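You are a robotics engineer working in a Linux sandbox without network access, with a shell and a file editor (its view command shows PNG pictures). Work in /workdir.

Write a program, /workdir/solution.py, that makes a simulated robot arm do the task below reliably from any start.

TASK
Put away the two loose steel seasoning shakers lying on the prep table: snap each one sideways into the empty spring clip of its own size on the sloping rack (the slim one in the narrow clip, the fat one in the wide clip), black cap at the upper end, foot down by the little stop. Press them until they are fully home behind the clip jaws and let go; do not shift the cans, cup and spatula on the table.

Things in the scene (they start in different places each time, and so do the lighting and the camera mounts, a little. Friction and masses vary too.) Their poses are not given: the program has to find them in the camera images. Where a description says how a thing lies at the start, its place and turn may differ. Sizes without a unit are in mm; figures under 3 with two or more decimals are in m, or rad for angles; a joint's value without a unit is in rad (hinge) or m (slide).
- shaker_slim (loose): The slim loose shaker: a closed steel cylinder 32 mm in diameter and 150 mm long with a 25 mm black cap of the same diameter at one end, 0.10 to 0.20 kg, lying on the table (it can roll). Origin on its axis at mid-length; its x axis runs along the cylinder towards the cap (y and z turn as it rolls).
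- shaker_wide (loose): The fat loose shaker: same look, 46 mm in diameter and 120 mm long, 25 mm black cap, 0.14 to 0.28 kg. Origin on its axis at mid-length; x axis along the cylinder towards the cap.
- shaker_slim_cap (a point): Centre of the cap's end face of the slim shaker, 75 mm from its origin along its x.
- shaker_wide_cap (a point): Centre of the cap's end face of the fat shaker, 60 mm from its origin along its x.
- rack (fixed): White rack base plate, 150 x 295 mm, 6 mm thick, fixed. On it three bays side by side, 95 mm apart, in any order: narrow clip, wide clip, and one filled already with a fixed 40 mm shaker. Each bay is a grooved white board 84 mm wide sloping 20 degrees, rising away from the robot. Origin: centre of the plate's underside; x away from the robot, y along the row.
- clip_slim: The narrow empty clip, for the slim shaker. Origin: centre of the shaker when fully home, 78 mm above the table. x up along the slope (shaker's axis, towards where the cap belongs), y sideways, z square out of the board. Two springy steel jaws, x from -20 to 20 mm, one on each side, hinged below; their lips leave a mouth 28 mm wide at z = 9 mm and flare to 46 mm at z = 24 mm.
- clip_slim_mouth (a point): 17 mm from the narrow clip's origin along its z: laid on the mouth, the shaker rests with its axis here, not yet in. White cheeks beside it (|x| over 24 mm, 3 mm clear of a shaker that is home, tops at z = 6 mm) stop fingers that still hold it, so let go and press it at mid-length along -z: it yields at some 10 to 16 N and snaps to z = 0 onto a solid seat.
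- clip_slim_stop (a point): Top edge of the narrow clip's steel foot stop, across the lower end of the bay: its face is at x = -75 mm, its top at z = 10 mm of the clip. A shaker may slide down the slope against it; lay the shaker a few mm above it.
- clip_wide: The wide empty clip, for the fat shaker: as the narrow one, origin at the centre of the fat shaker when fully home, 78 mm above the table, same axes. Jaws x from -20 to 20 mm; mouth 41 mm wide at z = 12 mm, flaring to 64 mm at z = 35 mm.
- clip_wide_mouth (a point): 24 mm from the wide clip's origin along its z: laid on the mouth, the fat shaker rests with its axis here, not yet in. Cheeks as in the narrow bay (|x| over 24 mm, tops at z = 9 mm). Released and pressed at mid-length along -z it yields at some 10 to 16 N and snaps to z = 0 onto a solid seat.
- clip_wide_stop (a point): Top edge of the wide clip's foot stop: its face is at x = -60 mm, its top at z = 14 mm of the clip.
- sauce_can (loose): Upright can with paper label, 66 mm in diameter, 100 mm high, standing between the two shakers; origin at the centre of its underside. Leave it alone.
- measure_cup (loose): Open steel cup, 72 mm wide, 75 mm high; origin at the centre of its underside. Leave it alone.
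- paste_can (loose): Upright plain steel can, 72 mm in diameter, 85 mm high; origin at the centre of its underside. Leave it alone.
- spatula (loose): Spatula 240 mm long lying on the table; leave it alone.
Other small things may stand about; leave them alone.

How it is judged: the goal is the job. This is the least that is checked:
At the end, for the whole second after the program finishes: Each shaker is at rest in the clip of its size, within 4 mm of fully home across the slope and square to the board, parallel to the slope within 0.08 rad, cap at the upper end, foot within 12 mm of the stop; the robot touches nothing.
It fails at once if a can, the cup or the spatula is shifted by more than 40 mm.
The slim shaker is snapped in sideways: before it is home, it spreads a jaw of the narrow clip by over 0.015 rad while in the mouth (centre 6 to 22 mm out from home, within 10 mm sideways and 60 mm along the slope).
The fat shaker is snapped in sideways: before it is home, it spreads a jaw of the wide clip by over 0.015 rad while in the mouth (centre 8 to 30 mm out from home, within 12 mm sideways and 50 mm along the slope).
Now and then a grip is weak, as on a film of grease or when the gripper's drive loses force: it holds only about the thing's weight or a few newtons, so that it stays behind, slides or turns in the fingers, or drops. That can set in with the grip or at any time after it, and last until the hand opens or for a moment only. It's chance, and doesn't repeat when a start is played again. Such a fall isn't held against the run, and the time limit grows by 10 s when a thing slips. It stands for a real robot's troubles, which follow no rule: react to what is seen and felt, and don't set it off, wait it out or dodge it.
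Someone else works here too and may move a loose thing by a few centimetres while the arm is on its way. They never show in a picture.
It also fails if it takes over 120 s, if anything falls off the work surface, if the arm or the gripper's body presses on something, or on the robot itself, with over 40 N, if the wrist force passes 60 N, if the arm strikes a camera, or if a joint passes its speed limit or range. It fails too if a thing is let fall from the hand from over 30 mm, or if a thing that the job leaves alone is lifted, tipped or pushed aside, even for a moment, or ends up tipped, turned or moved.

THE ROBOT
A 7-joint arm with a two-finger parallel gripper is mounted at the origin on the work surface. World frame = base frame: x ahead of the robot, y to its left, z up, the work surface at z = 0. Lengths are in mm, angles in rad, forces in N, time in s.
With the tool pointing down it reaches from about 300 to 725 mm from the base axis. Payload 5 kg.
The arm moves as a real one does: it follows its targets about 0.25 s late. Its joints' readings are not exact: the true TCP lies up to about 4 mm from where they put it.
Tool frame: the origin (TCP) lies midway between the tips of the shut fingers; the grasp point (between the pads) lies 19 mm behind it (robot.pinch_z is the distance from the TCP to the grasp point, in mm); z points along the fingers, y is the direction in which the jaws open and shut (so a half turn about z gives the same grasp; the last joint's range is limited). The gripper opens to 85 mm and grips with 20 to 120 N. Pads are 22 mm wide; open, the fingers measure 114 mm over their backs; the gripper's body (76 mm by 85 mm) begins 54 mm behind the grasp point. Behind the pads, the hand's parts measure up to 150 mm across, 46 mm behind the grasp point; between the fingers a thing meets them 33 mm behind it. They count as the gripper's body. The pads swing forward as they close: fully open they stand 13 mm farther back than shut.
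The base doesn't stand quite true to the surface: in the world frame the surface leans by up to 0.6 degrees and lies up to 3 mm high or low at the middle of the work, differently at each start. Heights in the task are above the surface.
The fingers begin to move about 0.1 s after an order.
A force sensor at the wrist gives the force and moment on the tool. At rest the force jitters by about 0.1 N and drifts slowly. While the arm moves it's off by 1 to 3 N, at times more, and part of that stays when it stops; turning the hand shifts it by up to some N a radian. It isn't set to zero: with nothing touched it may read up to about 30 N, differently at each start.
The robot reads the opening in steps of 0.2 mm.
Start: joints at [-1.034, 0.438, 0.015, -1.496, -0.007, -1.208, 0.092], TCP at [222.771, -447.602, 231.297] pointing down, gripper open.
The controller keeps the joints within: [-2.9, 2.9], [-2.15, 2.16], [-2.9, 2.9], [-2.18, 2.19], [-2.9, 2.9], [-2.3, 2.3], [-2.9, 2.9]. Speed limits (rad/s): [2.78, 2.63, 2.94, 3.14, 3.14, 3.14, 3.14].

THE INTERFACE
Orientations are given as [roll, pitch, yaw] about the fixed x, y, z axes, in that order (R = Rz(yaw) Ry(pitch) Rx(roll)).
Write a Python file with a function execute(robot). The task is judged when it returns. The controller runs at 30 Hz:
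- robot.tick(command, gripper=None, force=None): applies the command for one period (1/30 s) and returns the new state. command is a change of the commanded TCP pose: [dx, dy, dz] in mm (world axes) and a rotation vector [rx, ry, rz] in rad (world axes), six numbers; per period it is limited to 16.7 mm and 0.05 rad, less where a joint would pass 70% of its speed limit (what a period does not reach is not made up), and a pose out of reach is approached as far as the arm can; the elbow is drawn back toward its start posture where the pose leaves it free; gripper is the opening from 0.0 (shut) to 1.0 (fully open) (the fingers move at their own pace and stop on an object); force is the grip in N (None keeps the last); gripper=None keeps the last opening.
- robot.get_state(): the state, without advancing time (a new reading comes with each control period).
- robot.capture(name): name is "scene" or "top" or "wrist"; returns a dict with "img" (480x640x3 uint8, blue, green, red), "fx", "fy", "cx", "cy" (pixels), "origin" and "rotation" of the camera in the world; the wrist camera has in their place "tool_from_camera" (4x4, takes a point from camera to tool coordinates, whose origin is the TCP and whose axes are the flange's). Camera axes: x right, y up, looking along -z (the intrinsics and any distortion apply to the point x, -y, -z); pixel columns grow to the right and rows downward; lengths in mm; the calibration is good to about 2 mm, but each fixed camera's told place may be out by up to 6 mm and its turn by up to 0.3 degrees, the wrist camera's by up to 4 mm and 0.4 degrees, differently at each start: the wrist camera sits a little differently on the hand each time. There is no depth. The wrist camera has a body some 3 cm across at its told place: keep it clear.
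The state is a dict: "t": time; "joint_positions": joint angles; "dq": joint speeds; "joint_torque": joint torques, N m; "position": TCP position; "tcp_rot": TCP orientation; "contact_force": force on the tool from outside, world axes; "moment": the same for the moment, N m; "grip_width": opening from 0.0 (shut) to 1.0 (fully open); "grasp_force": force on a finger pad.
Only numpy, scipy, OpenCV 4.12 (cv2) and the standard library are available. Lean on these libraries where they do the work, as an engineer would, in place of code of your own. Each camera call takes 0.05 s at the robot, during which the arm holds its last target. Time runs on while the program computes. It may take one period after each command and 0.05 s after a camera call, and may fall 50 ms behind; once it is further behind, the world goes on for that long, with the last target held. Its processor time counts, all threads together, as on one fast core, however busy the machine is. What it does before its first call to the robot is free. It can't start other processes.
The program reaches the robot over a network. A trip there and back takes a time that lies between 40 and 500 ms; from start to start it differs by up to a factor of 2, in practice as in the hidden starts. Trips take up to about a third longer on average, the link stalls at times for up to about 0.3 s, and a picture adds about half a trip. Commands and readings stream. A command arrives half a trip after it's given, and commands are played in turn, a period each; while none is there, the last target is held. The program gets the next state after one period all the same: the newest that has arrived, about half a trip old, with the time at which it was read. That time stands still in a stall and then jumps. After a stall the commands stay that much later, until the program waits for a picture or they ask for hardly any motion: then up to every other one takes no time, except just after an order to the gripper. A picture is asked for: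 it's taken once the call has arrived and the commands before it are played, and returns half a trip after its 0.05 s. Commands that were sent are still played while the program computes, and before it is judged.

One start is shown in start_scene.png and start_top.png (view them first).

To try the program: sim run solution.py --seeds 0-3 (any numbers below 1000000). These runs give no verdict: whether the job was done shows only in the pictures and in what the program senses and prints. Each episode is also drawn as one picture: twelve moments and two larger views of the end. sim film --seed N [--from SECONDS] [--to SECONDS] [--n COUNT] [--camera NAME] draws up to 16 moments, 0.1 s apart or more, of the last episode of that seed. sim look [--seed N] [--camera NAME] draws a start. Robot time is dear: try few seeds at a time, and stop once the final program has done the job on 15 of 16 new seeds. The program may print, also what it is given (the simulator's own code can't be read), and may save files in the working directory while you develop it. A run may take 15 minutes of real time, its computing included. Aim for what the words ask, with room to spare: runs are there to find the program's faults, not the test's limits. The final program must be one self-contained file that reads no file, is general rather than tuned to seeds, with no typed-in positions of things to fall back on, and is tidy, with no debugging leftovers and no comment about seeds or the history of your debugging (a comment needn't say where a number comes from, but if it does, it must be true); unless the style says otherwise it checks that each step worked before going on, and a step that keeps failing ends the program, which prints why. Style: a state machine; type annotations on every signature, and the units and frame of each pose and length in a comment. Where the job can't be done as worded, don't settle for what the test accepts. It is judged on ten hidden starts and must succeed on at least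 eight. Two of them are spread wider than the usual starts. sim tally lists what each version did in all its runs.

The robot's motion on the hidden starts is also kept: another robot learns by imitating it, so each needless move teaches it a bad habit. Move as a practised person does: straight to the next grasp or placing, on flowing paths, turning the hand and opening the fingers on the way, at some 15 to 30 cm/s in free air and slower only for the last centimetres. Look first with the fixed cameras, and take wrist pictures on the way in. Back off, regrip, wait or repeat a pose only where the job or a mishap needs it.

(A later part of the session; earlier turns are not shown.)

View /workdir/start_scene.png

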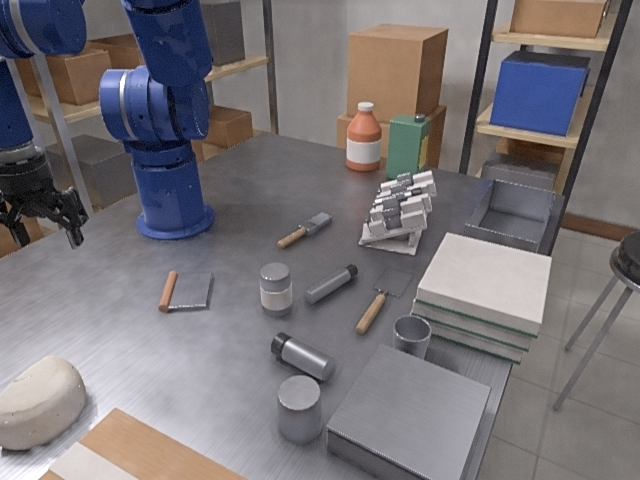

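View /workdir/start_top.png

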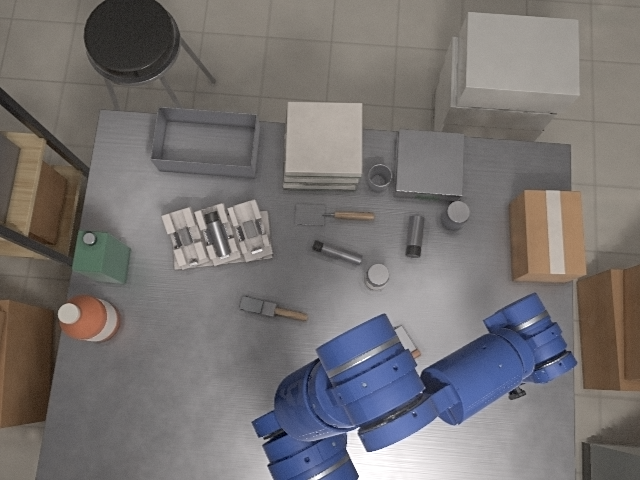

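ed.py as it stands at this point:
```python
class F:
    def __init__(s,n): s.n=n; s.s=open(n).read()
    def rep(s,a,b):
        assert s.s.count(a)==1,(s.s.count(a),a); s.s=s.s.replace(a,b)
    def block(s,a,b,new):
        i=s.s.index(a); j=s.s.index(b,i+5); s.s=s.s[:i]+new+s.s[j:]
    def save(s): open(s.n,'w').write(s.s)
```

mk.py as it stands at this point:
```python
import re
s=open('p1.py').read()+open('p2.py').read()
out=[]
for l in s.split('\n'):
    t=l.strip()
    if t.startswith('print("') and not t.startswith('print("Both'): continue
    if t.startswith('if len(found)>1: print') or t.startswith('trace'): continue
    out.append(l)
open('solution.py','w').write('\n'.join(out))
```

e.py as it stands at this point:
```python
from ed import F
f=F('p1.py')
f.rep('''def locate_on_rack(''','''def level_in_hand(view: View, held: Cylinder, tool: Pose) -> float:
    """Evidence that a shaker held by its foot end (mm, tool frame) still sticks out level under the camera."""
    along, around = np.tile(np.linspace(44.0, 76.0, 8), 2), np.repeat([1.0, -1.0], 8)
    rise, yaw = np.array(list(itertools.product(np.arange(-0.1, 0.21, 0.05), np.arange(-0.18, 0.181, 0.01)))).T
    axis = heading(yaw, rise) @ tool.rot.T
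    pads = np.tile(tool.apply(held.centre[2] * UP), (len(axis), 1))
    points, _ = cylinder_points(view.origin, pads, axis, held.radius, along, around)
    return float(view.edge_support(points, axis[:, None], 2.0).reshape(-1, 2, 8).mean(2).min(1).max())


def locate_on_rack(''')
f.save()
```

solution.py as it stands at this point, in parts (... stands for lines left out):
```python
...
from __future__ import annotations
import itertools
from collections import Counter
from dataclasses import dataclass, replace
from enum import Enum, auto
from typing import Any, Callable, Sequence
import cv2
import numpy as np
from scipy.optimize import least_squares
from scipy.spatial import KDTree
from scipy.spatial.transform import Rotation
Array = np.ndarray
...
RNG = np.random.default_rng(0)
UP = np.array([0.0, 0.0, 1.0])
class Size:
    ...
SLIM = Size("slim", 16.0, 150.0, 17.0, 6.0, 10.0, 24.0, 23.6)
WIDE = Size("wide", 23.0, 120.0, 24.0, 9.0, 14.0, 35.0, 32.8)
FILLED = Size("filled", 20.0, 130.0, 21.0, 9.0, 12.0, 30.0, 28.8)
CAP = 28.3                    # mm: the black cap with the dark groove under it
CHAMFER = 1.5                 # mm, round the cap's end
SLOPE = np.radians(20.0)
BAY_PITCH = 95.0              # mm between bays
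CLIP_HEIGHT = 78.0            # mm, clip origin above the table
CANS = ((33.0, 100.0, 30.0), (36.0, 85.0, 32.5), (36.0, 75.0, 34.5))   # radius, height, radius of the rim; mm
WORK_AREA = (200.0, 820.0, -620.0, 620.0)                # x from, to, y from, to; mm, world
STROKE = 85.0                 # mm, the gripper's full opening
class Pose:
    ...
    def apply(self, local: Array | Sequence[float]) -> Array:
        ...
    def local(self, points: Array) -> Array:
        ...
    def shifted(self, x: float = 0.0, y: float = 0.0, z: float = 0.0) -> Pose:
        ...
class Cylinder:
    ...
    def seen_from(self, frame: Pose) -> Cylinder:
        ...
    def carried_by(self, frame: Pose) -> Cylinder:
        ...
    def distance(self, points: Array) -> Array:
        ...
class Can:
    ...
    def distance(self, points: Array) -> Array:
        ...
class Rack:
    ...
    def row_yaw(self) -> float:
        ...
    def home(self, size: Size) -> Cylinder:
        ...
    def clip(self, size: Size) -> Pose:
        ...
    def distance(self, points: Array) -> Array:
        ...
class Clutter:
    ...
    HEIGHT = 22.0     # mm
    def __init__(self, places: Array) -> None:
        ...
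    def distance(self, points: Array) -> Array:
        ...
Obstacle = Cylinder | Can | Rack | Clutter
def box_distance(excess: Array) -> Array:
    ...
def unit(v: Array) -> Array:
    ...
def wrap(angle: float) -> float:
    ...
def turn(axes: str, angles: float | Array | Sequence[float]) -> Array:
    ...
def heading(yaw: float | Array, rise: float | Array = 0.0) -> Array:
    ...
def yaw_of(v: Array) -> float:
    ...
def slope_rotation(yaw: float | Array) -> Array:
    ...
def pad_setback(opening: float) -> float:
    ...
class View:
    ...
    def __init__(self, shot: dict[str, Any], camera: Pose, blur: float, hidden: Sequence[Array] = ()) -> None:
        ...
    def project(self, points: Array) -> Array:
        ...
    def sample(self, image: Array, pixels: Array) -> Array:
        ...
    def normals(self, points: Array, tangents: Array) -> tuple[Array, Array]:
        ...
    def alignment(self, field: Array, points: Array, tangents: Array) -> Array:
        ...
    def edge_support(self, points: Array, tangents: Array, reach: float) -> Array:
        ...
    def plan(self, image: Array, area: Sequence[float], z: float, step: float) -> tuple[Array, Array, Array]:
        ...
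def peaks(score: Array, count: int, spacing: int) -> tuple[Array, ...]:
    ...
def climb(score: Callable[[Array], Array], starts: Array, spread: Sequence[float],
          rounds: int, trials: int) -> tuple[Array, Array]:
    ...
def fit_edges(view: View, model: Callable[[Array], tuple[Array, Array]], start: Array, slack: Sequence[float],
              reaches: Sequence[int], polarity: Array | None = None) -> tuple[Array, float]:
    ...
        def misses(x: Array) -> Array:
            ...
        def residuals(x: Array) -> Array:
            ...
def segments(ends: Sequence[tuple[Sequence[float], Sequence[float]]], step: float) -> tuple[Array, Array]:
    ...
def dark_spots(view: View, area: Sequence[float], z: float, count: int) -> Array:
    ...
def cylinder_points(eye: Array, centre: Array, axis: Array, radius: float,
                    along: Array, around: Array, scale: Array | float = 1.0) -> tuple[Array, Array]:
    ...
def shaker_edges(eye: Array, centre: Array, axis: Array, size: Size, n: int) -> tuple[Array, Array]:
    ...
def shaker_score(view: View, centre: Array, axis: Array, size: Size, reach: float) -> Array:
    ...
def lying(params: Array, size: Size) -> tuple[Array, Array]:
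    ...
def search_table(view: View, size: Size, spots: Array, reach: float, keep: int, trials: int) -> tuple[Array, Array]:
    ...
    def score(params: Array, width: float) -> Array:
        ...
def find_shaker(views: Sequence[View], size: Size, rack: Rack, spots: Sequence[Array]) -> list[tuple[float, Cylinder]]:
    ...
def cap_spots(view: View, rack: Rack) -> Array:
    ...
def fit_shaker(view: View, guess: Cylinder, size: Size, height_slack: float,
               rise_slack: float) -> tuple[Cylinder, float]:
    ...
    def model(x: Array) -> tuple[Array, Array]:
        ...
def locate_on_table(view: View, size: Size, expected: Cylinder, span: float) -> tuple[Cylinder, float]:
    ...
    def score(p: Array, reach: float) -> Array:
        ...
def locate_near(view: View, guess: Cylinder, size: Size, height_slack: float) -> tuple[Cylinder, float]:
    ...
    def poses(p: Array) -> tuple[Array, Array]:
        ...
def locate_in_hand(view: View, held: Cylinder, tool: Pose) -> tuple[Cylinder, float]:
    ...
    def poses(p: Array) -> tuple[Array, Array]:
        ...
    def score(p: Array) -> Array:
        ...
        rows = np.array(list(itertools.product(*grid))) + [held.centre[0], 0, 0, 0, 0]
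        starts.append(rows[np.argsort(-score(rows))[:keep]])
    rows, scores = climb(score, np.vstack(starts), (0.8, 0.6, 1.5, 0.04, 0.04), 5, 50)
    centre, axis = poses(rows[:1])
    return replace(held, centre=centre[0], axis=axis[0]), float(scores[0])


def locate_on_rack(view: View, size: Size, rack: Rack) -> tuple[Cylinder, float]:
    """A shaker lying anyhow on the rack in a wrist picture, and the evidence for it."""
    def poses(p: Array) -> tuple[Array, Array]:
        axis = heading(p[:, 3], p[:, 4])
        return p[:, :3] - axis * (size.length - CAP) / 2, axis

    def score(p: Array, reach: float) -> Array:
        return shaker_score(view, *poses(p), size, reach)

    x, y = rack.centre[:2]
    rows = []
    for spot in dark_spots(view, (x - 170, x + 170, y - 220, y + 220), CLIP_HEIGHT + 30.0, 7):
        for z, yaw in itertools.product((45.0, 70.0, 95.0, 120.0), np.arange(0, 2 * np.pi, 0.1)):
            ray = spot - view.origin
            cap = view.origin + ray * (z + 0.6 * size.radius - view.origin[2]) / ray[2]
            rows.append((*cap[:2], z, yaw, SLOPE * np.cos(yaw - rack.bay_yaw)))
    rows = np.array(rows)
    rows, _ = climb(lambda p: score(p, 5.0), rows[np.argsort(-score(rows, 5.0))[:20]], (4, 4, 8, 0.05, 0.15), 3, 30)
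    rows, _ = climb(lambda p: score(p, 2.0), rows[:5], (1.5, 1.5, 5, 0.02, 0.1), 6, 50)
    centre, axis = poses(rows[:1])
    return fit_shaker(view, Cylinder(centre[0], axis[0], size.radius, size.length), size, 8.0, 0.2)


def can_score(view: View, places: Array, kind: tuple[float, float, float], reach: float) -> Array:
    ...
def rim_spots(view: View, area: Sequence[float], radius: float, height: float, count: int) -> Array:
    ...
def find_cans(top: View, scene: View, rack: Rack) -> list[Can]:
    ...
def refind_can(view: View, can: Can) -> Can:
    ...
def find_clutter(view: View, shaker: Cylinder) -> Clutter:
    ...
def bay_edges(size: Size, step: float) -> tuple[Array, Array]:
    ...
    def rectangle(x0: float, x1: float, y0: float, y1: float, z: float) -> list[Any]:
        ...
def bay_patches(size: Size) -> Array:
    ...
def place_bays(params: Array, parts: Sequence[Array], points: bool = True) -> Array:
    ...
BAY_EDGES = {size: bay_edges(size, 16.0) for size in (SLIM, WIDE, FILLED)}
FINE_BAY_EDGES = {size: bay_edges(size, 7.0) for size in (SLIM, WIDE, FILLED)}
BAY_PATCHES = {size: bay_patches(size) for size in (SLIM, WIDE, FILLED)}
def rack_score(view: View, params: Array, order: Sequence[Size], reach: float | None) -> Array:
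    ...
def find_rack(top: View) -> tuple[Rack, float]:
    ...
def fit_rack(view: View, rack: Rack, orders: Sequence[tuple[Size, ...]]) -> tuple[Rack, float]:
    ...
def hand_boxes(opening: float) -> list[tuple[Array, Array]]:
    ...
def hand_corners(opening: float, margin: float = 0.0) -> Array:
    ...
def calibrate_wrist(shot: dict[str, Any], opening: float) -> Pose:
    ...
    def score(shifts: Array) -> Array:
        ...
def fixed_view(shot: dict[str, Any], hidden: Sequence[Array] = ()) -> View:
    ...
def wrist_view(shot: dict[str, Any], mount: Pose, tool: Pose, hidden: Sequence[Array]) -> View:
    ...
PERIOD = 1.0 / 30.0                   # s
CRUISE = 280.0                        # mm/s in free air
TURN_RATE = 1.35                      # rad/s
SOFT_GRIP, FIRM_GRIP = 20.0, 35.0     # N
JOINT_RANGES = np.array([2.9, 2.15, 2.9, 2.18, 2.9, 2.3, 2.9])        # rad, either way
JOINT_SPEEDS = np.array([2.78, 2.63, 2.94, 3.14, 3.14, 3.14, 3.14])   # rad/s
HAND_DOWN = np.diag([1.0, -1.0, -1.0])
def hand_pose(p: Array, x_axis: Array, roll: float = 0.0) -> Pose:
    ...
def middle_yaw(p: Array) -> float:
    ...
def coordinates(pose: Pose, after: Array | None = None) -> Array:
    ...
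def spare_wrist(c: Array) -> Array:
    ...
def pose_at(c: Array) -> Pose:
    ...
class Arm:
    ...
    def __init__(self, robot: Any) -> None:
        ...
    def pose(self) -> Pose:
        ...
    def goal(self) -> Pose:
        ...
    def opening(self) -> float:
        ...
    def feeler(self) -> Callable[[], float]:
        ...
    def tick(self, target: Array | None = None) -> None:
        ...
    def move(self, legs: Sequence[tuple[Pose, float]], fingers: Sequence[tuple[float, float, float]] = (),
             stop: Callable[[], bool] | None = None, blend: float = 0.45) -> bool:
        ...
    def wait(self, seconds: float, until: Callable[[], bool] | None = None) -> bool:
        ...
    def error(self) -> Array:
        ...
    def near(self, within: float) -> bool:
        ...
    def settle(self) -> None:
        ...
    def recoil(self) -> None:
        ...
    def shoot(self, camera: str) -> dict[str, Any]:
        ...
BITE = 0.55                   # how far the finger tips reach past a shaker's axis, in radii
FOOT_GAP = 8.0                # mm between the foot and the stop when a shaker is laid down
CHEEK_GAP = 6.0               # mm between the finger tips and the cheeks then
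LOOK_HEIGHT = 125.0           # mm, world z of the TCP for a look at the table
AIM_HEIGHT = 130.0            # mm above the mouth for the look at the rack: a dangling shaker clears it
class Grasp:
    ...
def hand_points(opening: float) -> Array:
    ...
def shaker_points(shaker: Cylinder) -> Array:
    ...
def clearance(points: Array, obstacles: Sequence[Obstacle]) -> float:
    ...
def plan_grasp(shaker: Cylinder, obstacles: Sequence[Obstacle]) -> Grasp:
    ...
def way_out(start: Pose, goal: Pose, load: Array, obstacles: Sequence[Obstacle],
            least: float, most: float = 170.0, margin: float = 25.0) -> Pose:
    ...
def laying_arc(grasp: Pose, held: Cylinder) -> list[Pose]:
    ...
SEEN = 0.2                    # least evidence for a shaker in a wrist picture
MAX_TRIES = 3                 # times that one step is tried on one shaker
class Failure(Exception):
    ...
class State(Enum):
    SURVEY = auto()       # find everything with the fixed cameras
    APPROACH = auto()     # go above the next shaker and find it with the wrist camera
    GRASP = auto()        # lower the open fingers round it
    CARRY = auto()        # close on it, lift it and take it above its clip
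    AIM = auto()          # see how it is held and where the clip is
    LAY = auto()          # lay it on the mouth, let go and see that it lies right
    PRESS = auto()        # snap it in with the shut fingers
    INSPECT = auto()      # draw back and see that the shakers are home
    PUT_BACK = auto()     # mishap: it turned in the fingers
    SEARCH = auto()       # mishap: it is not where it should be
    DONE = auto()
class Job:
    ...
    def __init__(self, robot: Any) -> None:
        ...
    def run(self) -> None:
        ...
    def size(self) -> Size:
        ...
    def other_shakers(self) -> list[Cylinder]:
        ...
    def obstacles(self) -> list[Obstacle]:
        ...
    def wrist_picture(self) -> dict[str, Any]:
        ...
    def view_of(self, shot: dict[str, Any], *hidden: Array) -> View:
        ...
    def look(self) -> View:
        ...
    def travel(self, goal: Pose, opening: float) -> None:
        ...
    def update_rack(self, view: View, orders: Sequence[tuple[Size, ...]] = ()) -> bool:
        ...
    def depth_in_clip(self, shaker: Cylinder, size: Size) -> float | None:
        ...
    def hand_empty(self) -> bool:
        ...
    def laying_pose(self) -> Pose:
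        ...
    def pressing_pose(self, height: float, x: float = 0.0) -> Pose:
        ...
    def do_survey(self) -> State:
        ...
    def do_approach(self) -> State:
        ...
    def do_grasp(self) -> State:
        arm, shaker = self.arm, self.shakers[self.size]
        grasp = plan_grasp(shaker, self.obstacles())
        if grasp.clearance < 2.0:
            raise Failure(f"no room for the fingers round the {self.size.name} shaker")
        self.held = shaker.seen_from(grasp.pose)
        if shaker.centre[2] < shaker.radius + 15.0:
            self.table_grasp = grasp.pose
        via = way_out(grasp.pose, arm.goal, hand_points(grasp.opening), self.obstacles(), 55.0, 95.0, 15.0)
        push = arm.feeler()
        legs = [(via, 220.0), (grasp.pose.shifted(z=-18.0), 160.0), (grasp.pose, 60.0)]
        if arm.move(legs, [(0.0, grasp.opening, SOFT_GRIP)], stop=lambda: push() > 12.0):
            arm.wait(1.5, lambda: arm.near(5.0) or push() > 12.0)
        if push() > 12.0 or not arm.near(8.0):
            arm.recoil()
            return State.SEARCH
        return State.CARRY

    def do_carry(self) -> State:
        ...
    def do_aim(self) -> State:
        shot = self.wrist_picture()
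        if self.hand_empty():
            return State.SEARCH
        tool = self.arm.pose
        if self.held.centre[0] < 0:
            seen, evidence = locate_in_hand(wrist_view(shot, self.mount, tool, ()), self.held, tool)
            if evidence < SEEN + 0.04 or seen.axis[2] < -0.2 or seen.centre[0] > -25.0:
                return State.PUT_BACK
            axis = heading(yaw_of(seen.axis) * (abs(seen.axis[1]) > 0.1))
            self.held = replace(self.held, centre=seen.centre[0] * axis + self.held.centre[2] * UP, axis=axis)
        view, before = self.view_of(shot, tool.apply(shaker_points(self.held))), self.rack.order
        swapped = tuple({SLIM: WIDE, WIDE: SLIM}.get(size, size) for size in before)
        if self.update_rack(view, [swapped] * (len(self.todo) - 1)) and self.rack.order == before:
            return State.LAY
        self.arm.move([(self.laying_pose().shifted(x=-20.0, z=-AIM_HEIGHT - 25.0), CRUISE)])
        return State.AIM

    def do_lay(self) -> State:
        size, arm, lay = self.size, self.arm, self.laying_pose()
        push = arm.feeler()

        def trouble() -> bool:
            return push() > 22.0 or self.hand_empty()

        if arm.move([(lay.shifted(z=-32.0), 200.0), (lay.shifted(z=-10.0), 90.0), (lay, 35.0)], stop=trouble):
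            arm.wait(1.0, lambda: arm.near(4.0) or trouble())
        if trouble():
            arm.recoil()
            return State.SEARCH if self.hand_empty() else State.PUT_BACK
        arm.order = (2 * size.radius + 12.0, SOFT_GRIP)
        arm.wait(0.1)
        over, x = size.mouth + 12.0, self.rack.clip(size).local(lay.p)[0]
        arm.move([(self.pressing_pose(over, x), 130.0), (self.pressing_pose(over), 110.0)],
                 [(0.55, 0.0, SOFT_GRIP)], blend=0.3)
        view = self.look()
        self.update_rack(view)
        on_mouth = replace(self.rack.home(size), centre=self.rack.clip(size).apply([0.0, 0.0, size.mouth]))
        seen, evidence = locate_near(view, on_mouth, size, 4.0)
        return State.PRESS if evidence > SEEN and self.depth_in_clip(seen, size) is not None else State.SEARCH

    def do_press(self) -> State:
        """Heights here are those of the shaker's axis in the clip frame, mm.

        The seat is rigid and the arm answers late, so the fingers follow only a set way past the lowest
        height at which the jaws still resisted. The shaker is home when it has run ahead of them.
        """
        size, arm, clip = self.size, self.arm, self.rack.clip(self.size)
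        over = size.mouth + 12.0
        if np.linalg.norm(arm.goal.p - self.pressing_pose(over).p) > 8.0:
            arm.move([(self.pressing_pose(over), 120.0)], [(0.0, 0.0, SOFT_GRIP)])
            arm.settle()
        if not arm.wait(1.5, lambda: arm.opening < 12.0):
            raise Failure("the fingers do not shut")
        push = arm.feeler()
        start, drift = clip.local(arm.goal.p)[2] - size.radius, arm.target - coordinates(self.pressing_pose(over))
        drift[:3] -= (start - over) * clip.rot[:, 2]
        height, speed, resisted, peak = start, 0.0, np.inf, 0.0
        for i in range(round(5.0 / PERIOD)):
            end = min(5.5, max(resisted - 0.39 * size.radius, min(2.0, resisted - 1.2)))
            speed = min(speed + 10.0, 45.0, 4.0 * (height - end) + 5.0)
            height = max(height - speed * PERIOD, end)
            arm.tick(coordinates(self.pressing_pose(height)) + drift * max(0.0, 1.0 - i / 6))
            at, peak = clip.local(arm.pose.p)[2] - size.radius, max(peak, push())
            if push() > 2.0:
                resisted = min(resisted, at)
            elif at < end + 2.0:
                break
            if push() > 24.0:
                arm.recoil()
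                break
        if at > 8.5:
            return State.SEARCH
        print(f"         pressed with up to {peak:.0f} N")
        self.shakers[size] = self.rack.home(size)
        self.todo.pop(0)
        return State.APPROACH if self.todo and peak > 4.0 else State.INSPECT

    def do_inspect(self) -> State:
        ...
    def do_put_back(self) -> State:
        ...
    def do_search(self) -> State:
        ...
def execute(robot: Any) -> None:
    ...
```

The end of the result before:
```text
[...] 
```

```bash
cd /workdir && cat > e.py <<'E'
from ed import F
f=F('p1.py'); f.block('def level_in_hand','def locate_on_rack',''); f.save()
f=F('p2.py')
f.rep("        if self.held.centre[0] < 0:\n","        if self.held.centre[0] < 0:       # held by the cap end; held by the foot end, the cap is out of view\n")
f.rep('''        if at > 8.5:
''','''        if at > 8.5:                      # the fingers were held up well above home
''')
f.rep('''        push = arm.feeler()
        start, drift''','''        push = arm.feeler()
        # The last look moved the clip a little; this drift is taken out over the first few periods.
        start, drift''')
f.save()
E
python3 e.py; python3 mk.py; awk 'length>120{print FILENAME":"FNR": "length}' solution.py
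cat > fin.sh <<'E'
sim run solution.py --seeds $1 > f_$1.txt; python3 - f_$1.txt <<'P'
import sys,re
s=open(sys.argv[1]).read()
s=re.sub(r' shaker\)',')',s); s=re.sub(r'\(forces smoothed.*?limit\)','',s); s=re.sub(r'\n    +',' | ',s); s=re.sub(r' s  ',' ',s); print(s)
P
E
bash fin.sh 100-103
```

```text
seed 100: ran (35.31 s, 1.48 s of it while the program computed)
  peaks : {'wrist_N': 9.86, 'joint_speed': 0.54}
  printed: | 0.0 survey | 1.3 approach (wide) | 6.1 grasp (wide) | 8.1 carry (wide) | 10.7 aim (wide) | 11.7 lay (wide) | 15.8 press (wide) | pressed with up to 10 N | 17.6 approach (slim) | 20.3 grasp (slim) | 22.1 carry (slim) | 24.5 aim (slim) | 25.7 lay (slim) | 29.7 press (slim) | pressed with up to 10 N | 31.6 inspect | Both shakers are home.
seed 101: ran (34.21 s, 1.58 s of it while the program computed)
  peaks : {'wrist_N': 21.19, 'joint_speed': 0.51}
  printed: | 0.0 survey | 1.0 approach (slim) | 4.6 grasp (slim) | 6.4 carry (slim) | 10.4 aim (slim) | 11.8 lay (slim) | 15.5 press (slim) | pressed with up to 11 N | 17.3 approach (wide) | 20.4 grasp (wide) | 22.1 carry (wide) | 24.4 aim (wide) | 25.1 lay (wide) | 28.9 press (wide) | pressed with up to 12 N | 30.6 inspect | Both shakers are home.
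seed 102: ran (39.49 s, 1.48 s of it while the program computed)
  peaks : {'wrist_N': 7.81, 'joint_speed': 0.57}; upsets: ['shaker_slim was moved 26 mm at 5.2 s']
  printed: | 0.0 survey | 1.4 approach (wide) | 6.3 grasp (wide) | 8.1 carry (wide) | 11.6 aim (wide) | 12.8 lay (wide) | 17.0 press (wide) | pressed with up to 9 N | 19.0 approach (slim) | 23.2 grasp (slim) | 25.1 carry (slim) | 28.6 aim (slim) | 29.8 lay (slim) | 33.9 press (slim) | pressed with up to 9 N | 35.7 inspect | Both shakers are home.
seed 103: ran (39.07 s, 1.59 s of it while the program computed)
  peaks : {'wrist_N': 15.73, 'joint_speed': 0.45}; upsets: ['shaker_slim was moved 18 mm at 4.4 s']
  printed: | 0.0 survey | 1.8 approach (wide) | 6.0 grasp (wide) | 8.0 carry (wide) | 11.3 aim (wide) | 12.4 lay (wide) | 16.8 press (wide) | pressed with up to 11 N | 18.4 approach (slim) | 22.7 grasp (slim) | 24.6 carry (slim) | 27.5 aim (slim) | 28.8 lay (slim) | 33.0 press (slim) | pressed with up to 11 N | 35.2 inspect | Both shakers are home.
seed 100 drawn, picture: /workdir/pics/film_59_100.png
seed 101 drawn, picture: /workdir/pics/film_59_101.png
seed 102 drawn, picture: /workdir/pics/film_59_102.png
seed 103 drawn, picture: /workdir/pics/film_59_103.png
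4 run
```

```bash
cd /workdir && cat > ends.py <<'E'
import sys,cv2,glob,numpy as np,os
A=[]
for n in sys.argv[1:]:
    im=cv2.imread(max(glob.glob(f'pics/film_*_{n}.png'),key=os.path.getmtime))[675:].copy(); cv2.putText(im,n,(200,30),0,1,(0,255,255),2); A.append(cv2.resize(im,None,fx=.8,fy=.8))
while len(A)%2: A.append(A[0]*0)
cv2.imwrite('m.png',np.vstack([np.hstack(A[i:i+2]) for i in range(0,len(A),2)]))
E
python3 ends.py 100 101 102 103
```

View /workdir/m.png

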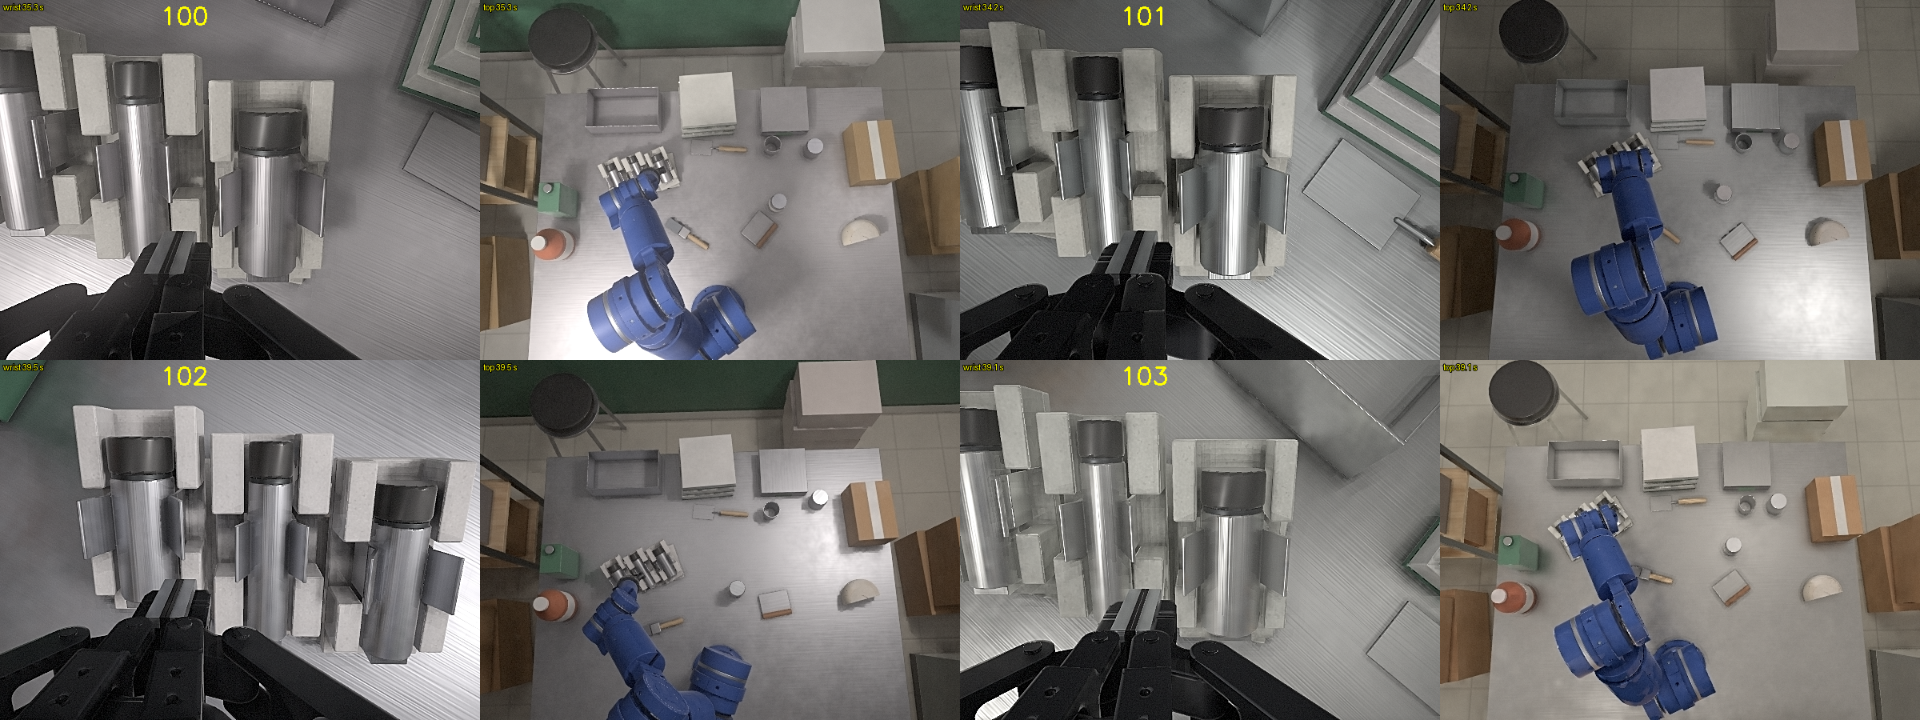

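```bash
cd /workdir && bash fin.sh 104-109 | grep -v drawn; python3 ends.py 104 105 106 107 108 109
```

View /workdir/m.png

```text
seed 104: ran (41.3 s, 1.73 s of it while the program computed)
  peaks : {'wrist_N': 19.47, 'joint_speed': 0.2}
  printed: | 0.0 survey | 1.4 approach (slim) | 4.8 grasp (slim) | 6.5 carry (slim) | 7.6 search (slim) | 9.5 approach (slim) | 11.6 grasp (slim) | 13.4 carry (slim) | 16.1 aim (slim) | 17.2 lay (slim) | 21.2 press (slim) | pressed with up to 11 N | 23.2 approach (wide) | 26.2 grasp (wide) | 28.1 carry (wide) | 30.5 aim (wide) | 31.5 lay (wide) | 35.6 press (wide) | pressed with up to 11 N | 37.6 inspect | Both shakers are home.
seed 105: ran (34.53 s, 1.63 s of it while the program computed)
  peaks : {'wrist_N': 12.88, 'joint_speed': 0.5}; upsets: ['shaker_slim was moved 29 mm at 8.9 s']
  printed: | 0.0 survey | 1.0 approach (wide) | 4.1 grasp (wide) | 5.9 carry (wide) | 10.3 aim (wide) | 11.1 lay (wide) | 14.9 press (wide) | pressed with up to 10 N | 16.6 approach (slim) | 19.9 grasp (slim) | 21.5 carry (slim) | 24.4 aim (slim) | 25.5 lay (slim) | 29.2 press (slim) | pressed with up to 11 N | 31.0 inspect | Both shakers are home.
seed 106: ran (33.9 s, 1.46 s of it while the program computed)
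  peaks : {'wrist_N': 9.66, 'joint_speed': 0.55}
  printed: | 0.0 survey | 1.1 approach (wide) | 4.3 grasp (wide) | 6.0 carry (wide) | 9.7 aim (wide) | 10.5 lay (wide) | 14.2 press (wide) | pressed with up to 9 N | 15.9 approach (slim) | 19.6 grasp (slim) | 21.2 carry (slim) | 24.4 aim (slim) | 25.2 lay (slim) | 28.8 press (slim) | pressed with up to 8 N | 30.4 inspect | Both shakers are home.
seed 107: ran (37.72 s, 1.68 s of it while the program computed)
  peaks : {'wrist_N': 17.15, 'joint_speed': 0.25}
  printed: | 0.0 survey | 1.5 approach (slim) | 5.4 grasp (slim) | 7.2 carry (slim) | 10.4 aim (slim) | 11.6 lay (slim) | 15.8 press (slim) | pressed with up to 3 N | 17.8 inspect (wide) | 20.0 approach (wide) | 22.6 grasp (wide) | 24.5 carry (wide) | 26.7 aim (wide) | 27.9 lay (wide) | 32.1 press (wide) | pressed with up to 10 N | 33.8 inspect | Both shakers are home.
seed 108: ran (34.18 s, 1.72 s of it while the program computed)
  peaks : {'wrist_N': 13.09, 'joint_speed': 0.27}; upsets: ['shaker_slim was moved 27 mm at 7.7 s']
  printed: | 0.0 survey | 0.9 approach (wide) | 3.9 grasp (wide) | 5.6 carry (wide) | 9.4 aim (wide) | 10.2 lay (wide) | 14.1 press (wide) | pressed with up to 11 N | 15.8 approach (slim) | 19.1 grasp (slim) | 20.9 carry (slim) | 24.3 aim (slim) | 25.1 lay (slim) | 29.0 press (slim) | pressed with up to 12 N | 30.8 inspect | Both shakers are home.
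seed 109: ran (35.11 s, 1.55 s of it while the program computed)
  peaks : {'wrist_N': 11.24, 'joint_speed': 0.33}
  printed: | 0.0 survey | 1.3 approach (slim) | 4.4 grasp (slim) | 6.1 carry (slim) | 9.7 aim (slim) | 10.7 lay (slim) | 14.6 press (slim) | pressed with up to 11 N | 16.4 approach (wide) | 19.8 grasp (wide) | 21.5 carry (wide) | 24.3 aim (wide) | 25.2 lay (wide) | 29.2 press (wide) | pressed with up to 12 N | 31.2 inspect | Both shakers are home.
6 run
```

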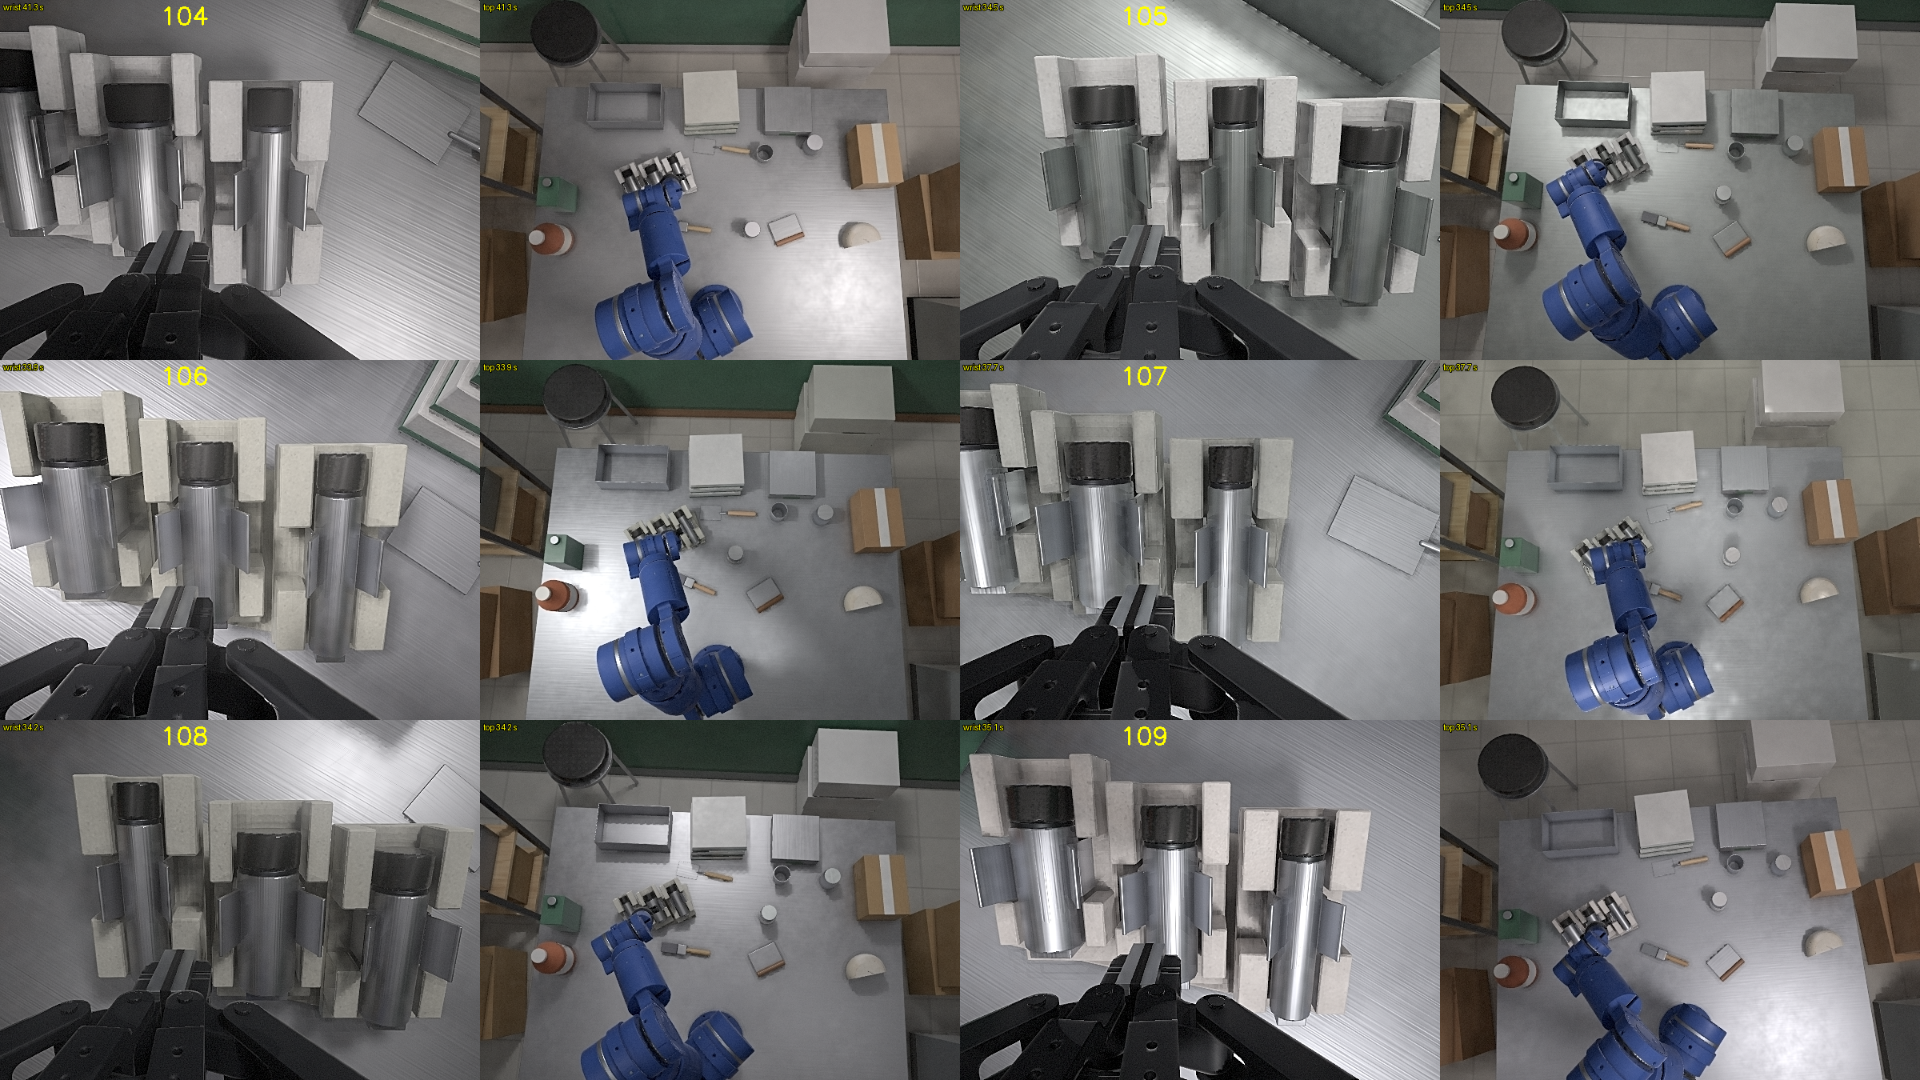

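```bash
cd /workdir && sim film --seed 107 --from 15.6 --to 17.85 --n 16 --camera wrist; bash fin.sh 110-115 | grep -v drawn; python3 ends.py 110 111 112 113 114 115; sim tally | tail -14 | cut -c1-200; ls -t pics/part* | head -1
```

View /workdir/m.png

```text
picture: /workdir/pics/part_5_107.png
seed 110: ran (39.6 s, 1.57 s of it while the program computed)
  peaks : {'wrist_N': 11.77, 'joint_speed': 0.37}
  printed: | 0.0 survey | 1.5 approach (slim) | 5.4 grasp (slim) | 7.3 carry (slim) | 11.7 aim (slim) | 12.9 lay (slim) | 17.3 press (slim) | pressed with up to 11 N | 19.4 approach (wide) | 23.2 grasp (wide) | 25.1 carry (wide) | 27.6 aim (wide) | 29.5 lay (wide) | 33.8 press (wide) | pressed with up to 11 N | 35.8 inspect | Both shakers are home.
seed 111: ran (32.84 s, 1.59 s of it while the program computed)
  peaks : {'wrist_N': 17.52, 'joint_speed': 0.47}
  printed: | 0.0 survey | 1.0 approach (slim) | 4.3 grasp (slim) | 6.1 carry (slim) | 10.1 aim (slim) | 11.1 lay (slim) | 14.7 press (slim) | pressed with up to 10 N | 16.5 approach (wide) | 19.6 grasp (wide) | 21.3 carry (wide) | 23.4 aim (wide) | 24.1 lay (wide) | 27.8 press (wide) | pressed with up to 10 N | 29.4 inspect | Both shakers are home.
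seed 112: ran (33.02 s, 1.64 s of it while the program computed)
  peaks : {'wrist_N': 10.97, 'joint_speed': 0.47}
  printed: | 0.0 survey | 0.9 approach (wide) | 3.9 grasp (wide) | 5.6 carry (wide) | 9.6 aim (wide) | 10.5 lay (wide) | 14.2 press (wide) | pressed with up to 8 N | 16.0 approach (slim) | 19.6 grasp (slim) | 21.2 carry (slim) | 23.4 aim (slim) | 24.1 lay (slim) | 27.7 press (slim) | pressed with up to 11 N | 29.6 inspect | Both shakers are home.
seed 113: ran (36.66 s, 1.57 s of it while the program computed)
  peaks : {'wrist_N': 10.13, 'joint_speed': 0.27}
  printed: | 0.0 survey | 1.5 approach (wide) | 5.3 grasp (wide) | 7.1 carry (wide) | 10.8 aim (wide) | 12.0 lay (wide) | 16.2 press (wide) | pressed with up to 11 N | 18.3 approach (slim) | 21.4 grasp (slim) | 23.3 carry (slim) | 25.2 aim (slim) | 26.4 lay (slim) | 30.6 press (slim) | pressed with up to 11 N | 32.7 inspect | Both shakers are home.
seed 114: ran (34.51 s, 1.48 s of it while the program computed)
  peaks : {'wrist_N': 16.77, 'joint_speed': 0.25}
  printed: | 0.0 survey | 1.2 approach (wide) | 4.4 grasp (wide) | 6.1 carry (wide) | 9.7 aim (wide) | 10.6 lay (wide) | 14.5 press (wide) | pressed with up to 11 N | 16.4 approach (slim) | 19.4 grasp (slim) | 21.2 carry (slim) | 23.8 aim (slim) | 24.7 lay (slim) | 28.9 press (slim) | pressed with up to 11 N | 30.9 inspect | Both shakers are home.
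seed 115: ran (33.82 s, 1.75 s of it while the program computed)
  peaks : {'wrist_N': 12.35, 'joint_speed': 0.31}
  printed: | 0.0 survey | 1.1 approach (slim) | 4.9 grasp (slim) | 6.8 carry (slim) | 10.8 aim (slim) | 11.7 lay (slim) | 15.3 press (slim) | pressed with up to 10 N | 17.2 approach (wide) | 20.1 grasp (wide) | 21.9 carry (wide) | 24.1 aim (wide) | 24.9 lay (wide) | 28.6 press (wide) | pressed with up to 10 N | 30.4 inspect | Both shakers are home.
6 run

versions 1-6: 24 runs
version 7, dev.py: 4 runs, on seeds 0-3; peak wrist force 44 N, highest fall 2 mm, largest shift of a thing to be left alone 0 mm
version 8, dev.py: 3 runs, on seeds 0-2; peak wrist force 25 N, highest fall 1 mm, largest shift of a thing to be left alone 0 mm
version 9, dev.py: 7 runs, on seeds 2-8; peak wrist force 40 N, highest fall 4 mm, largest shift of a thing to be left alone 0 mm
version 10, dev.py: 6 runs, on seeds 9-14; peak wrist force 22 N, highest fall 3 mm, largest shift of a thing to be left alone 0 mm
version 11, dev.py: 2 runs, on seeds 16-17; peak wrist force 16 N, highest fall 4 mm, largest shift of a thing to be left alone 0 mm
version 12, dev.py: 2 runs, on seeds 18-19; peak wrist force 19 N, highest fall 51 mm, largest shift of a thing to be left alone 10 mm
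version 13, dev.py: 1 runs, on seeds 18; peak wrist force 13 N, highest fall 51 mm, largest shift of a thing to be left alone 6 mm
version 14, dev.py: 1 runs, on seeds 20; peak wrist force 11 N, highest fall 38 mm, largest shift of a thing to be left alone 0 mm
version 15, dev.py: 1 runs, on seeds 21; peak wrist force 62 N, highest fall 0 mm, largest shift of a thing to be left alone 87 mm
version 16, dev.py: 2 runs, on seeds 21-22; peak wrist force 20 N, highest fall 4 mm, largest shift of a thing to be left alone 0 mm
version 17, dev.py: 2 runs, on seeds 23-24; peak wrist force 26 N, highest fall 31 mm, largest shift of a thing to be left alone 0 mm
version 18, solution.py as it stands: 16 runs, on seeds 100-115; peak wrist force 21 N, highest fall 5 mm, largest shift of a thing to be left alone 145 mm
pics/part_5_107.png
```

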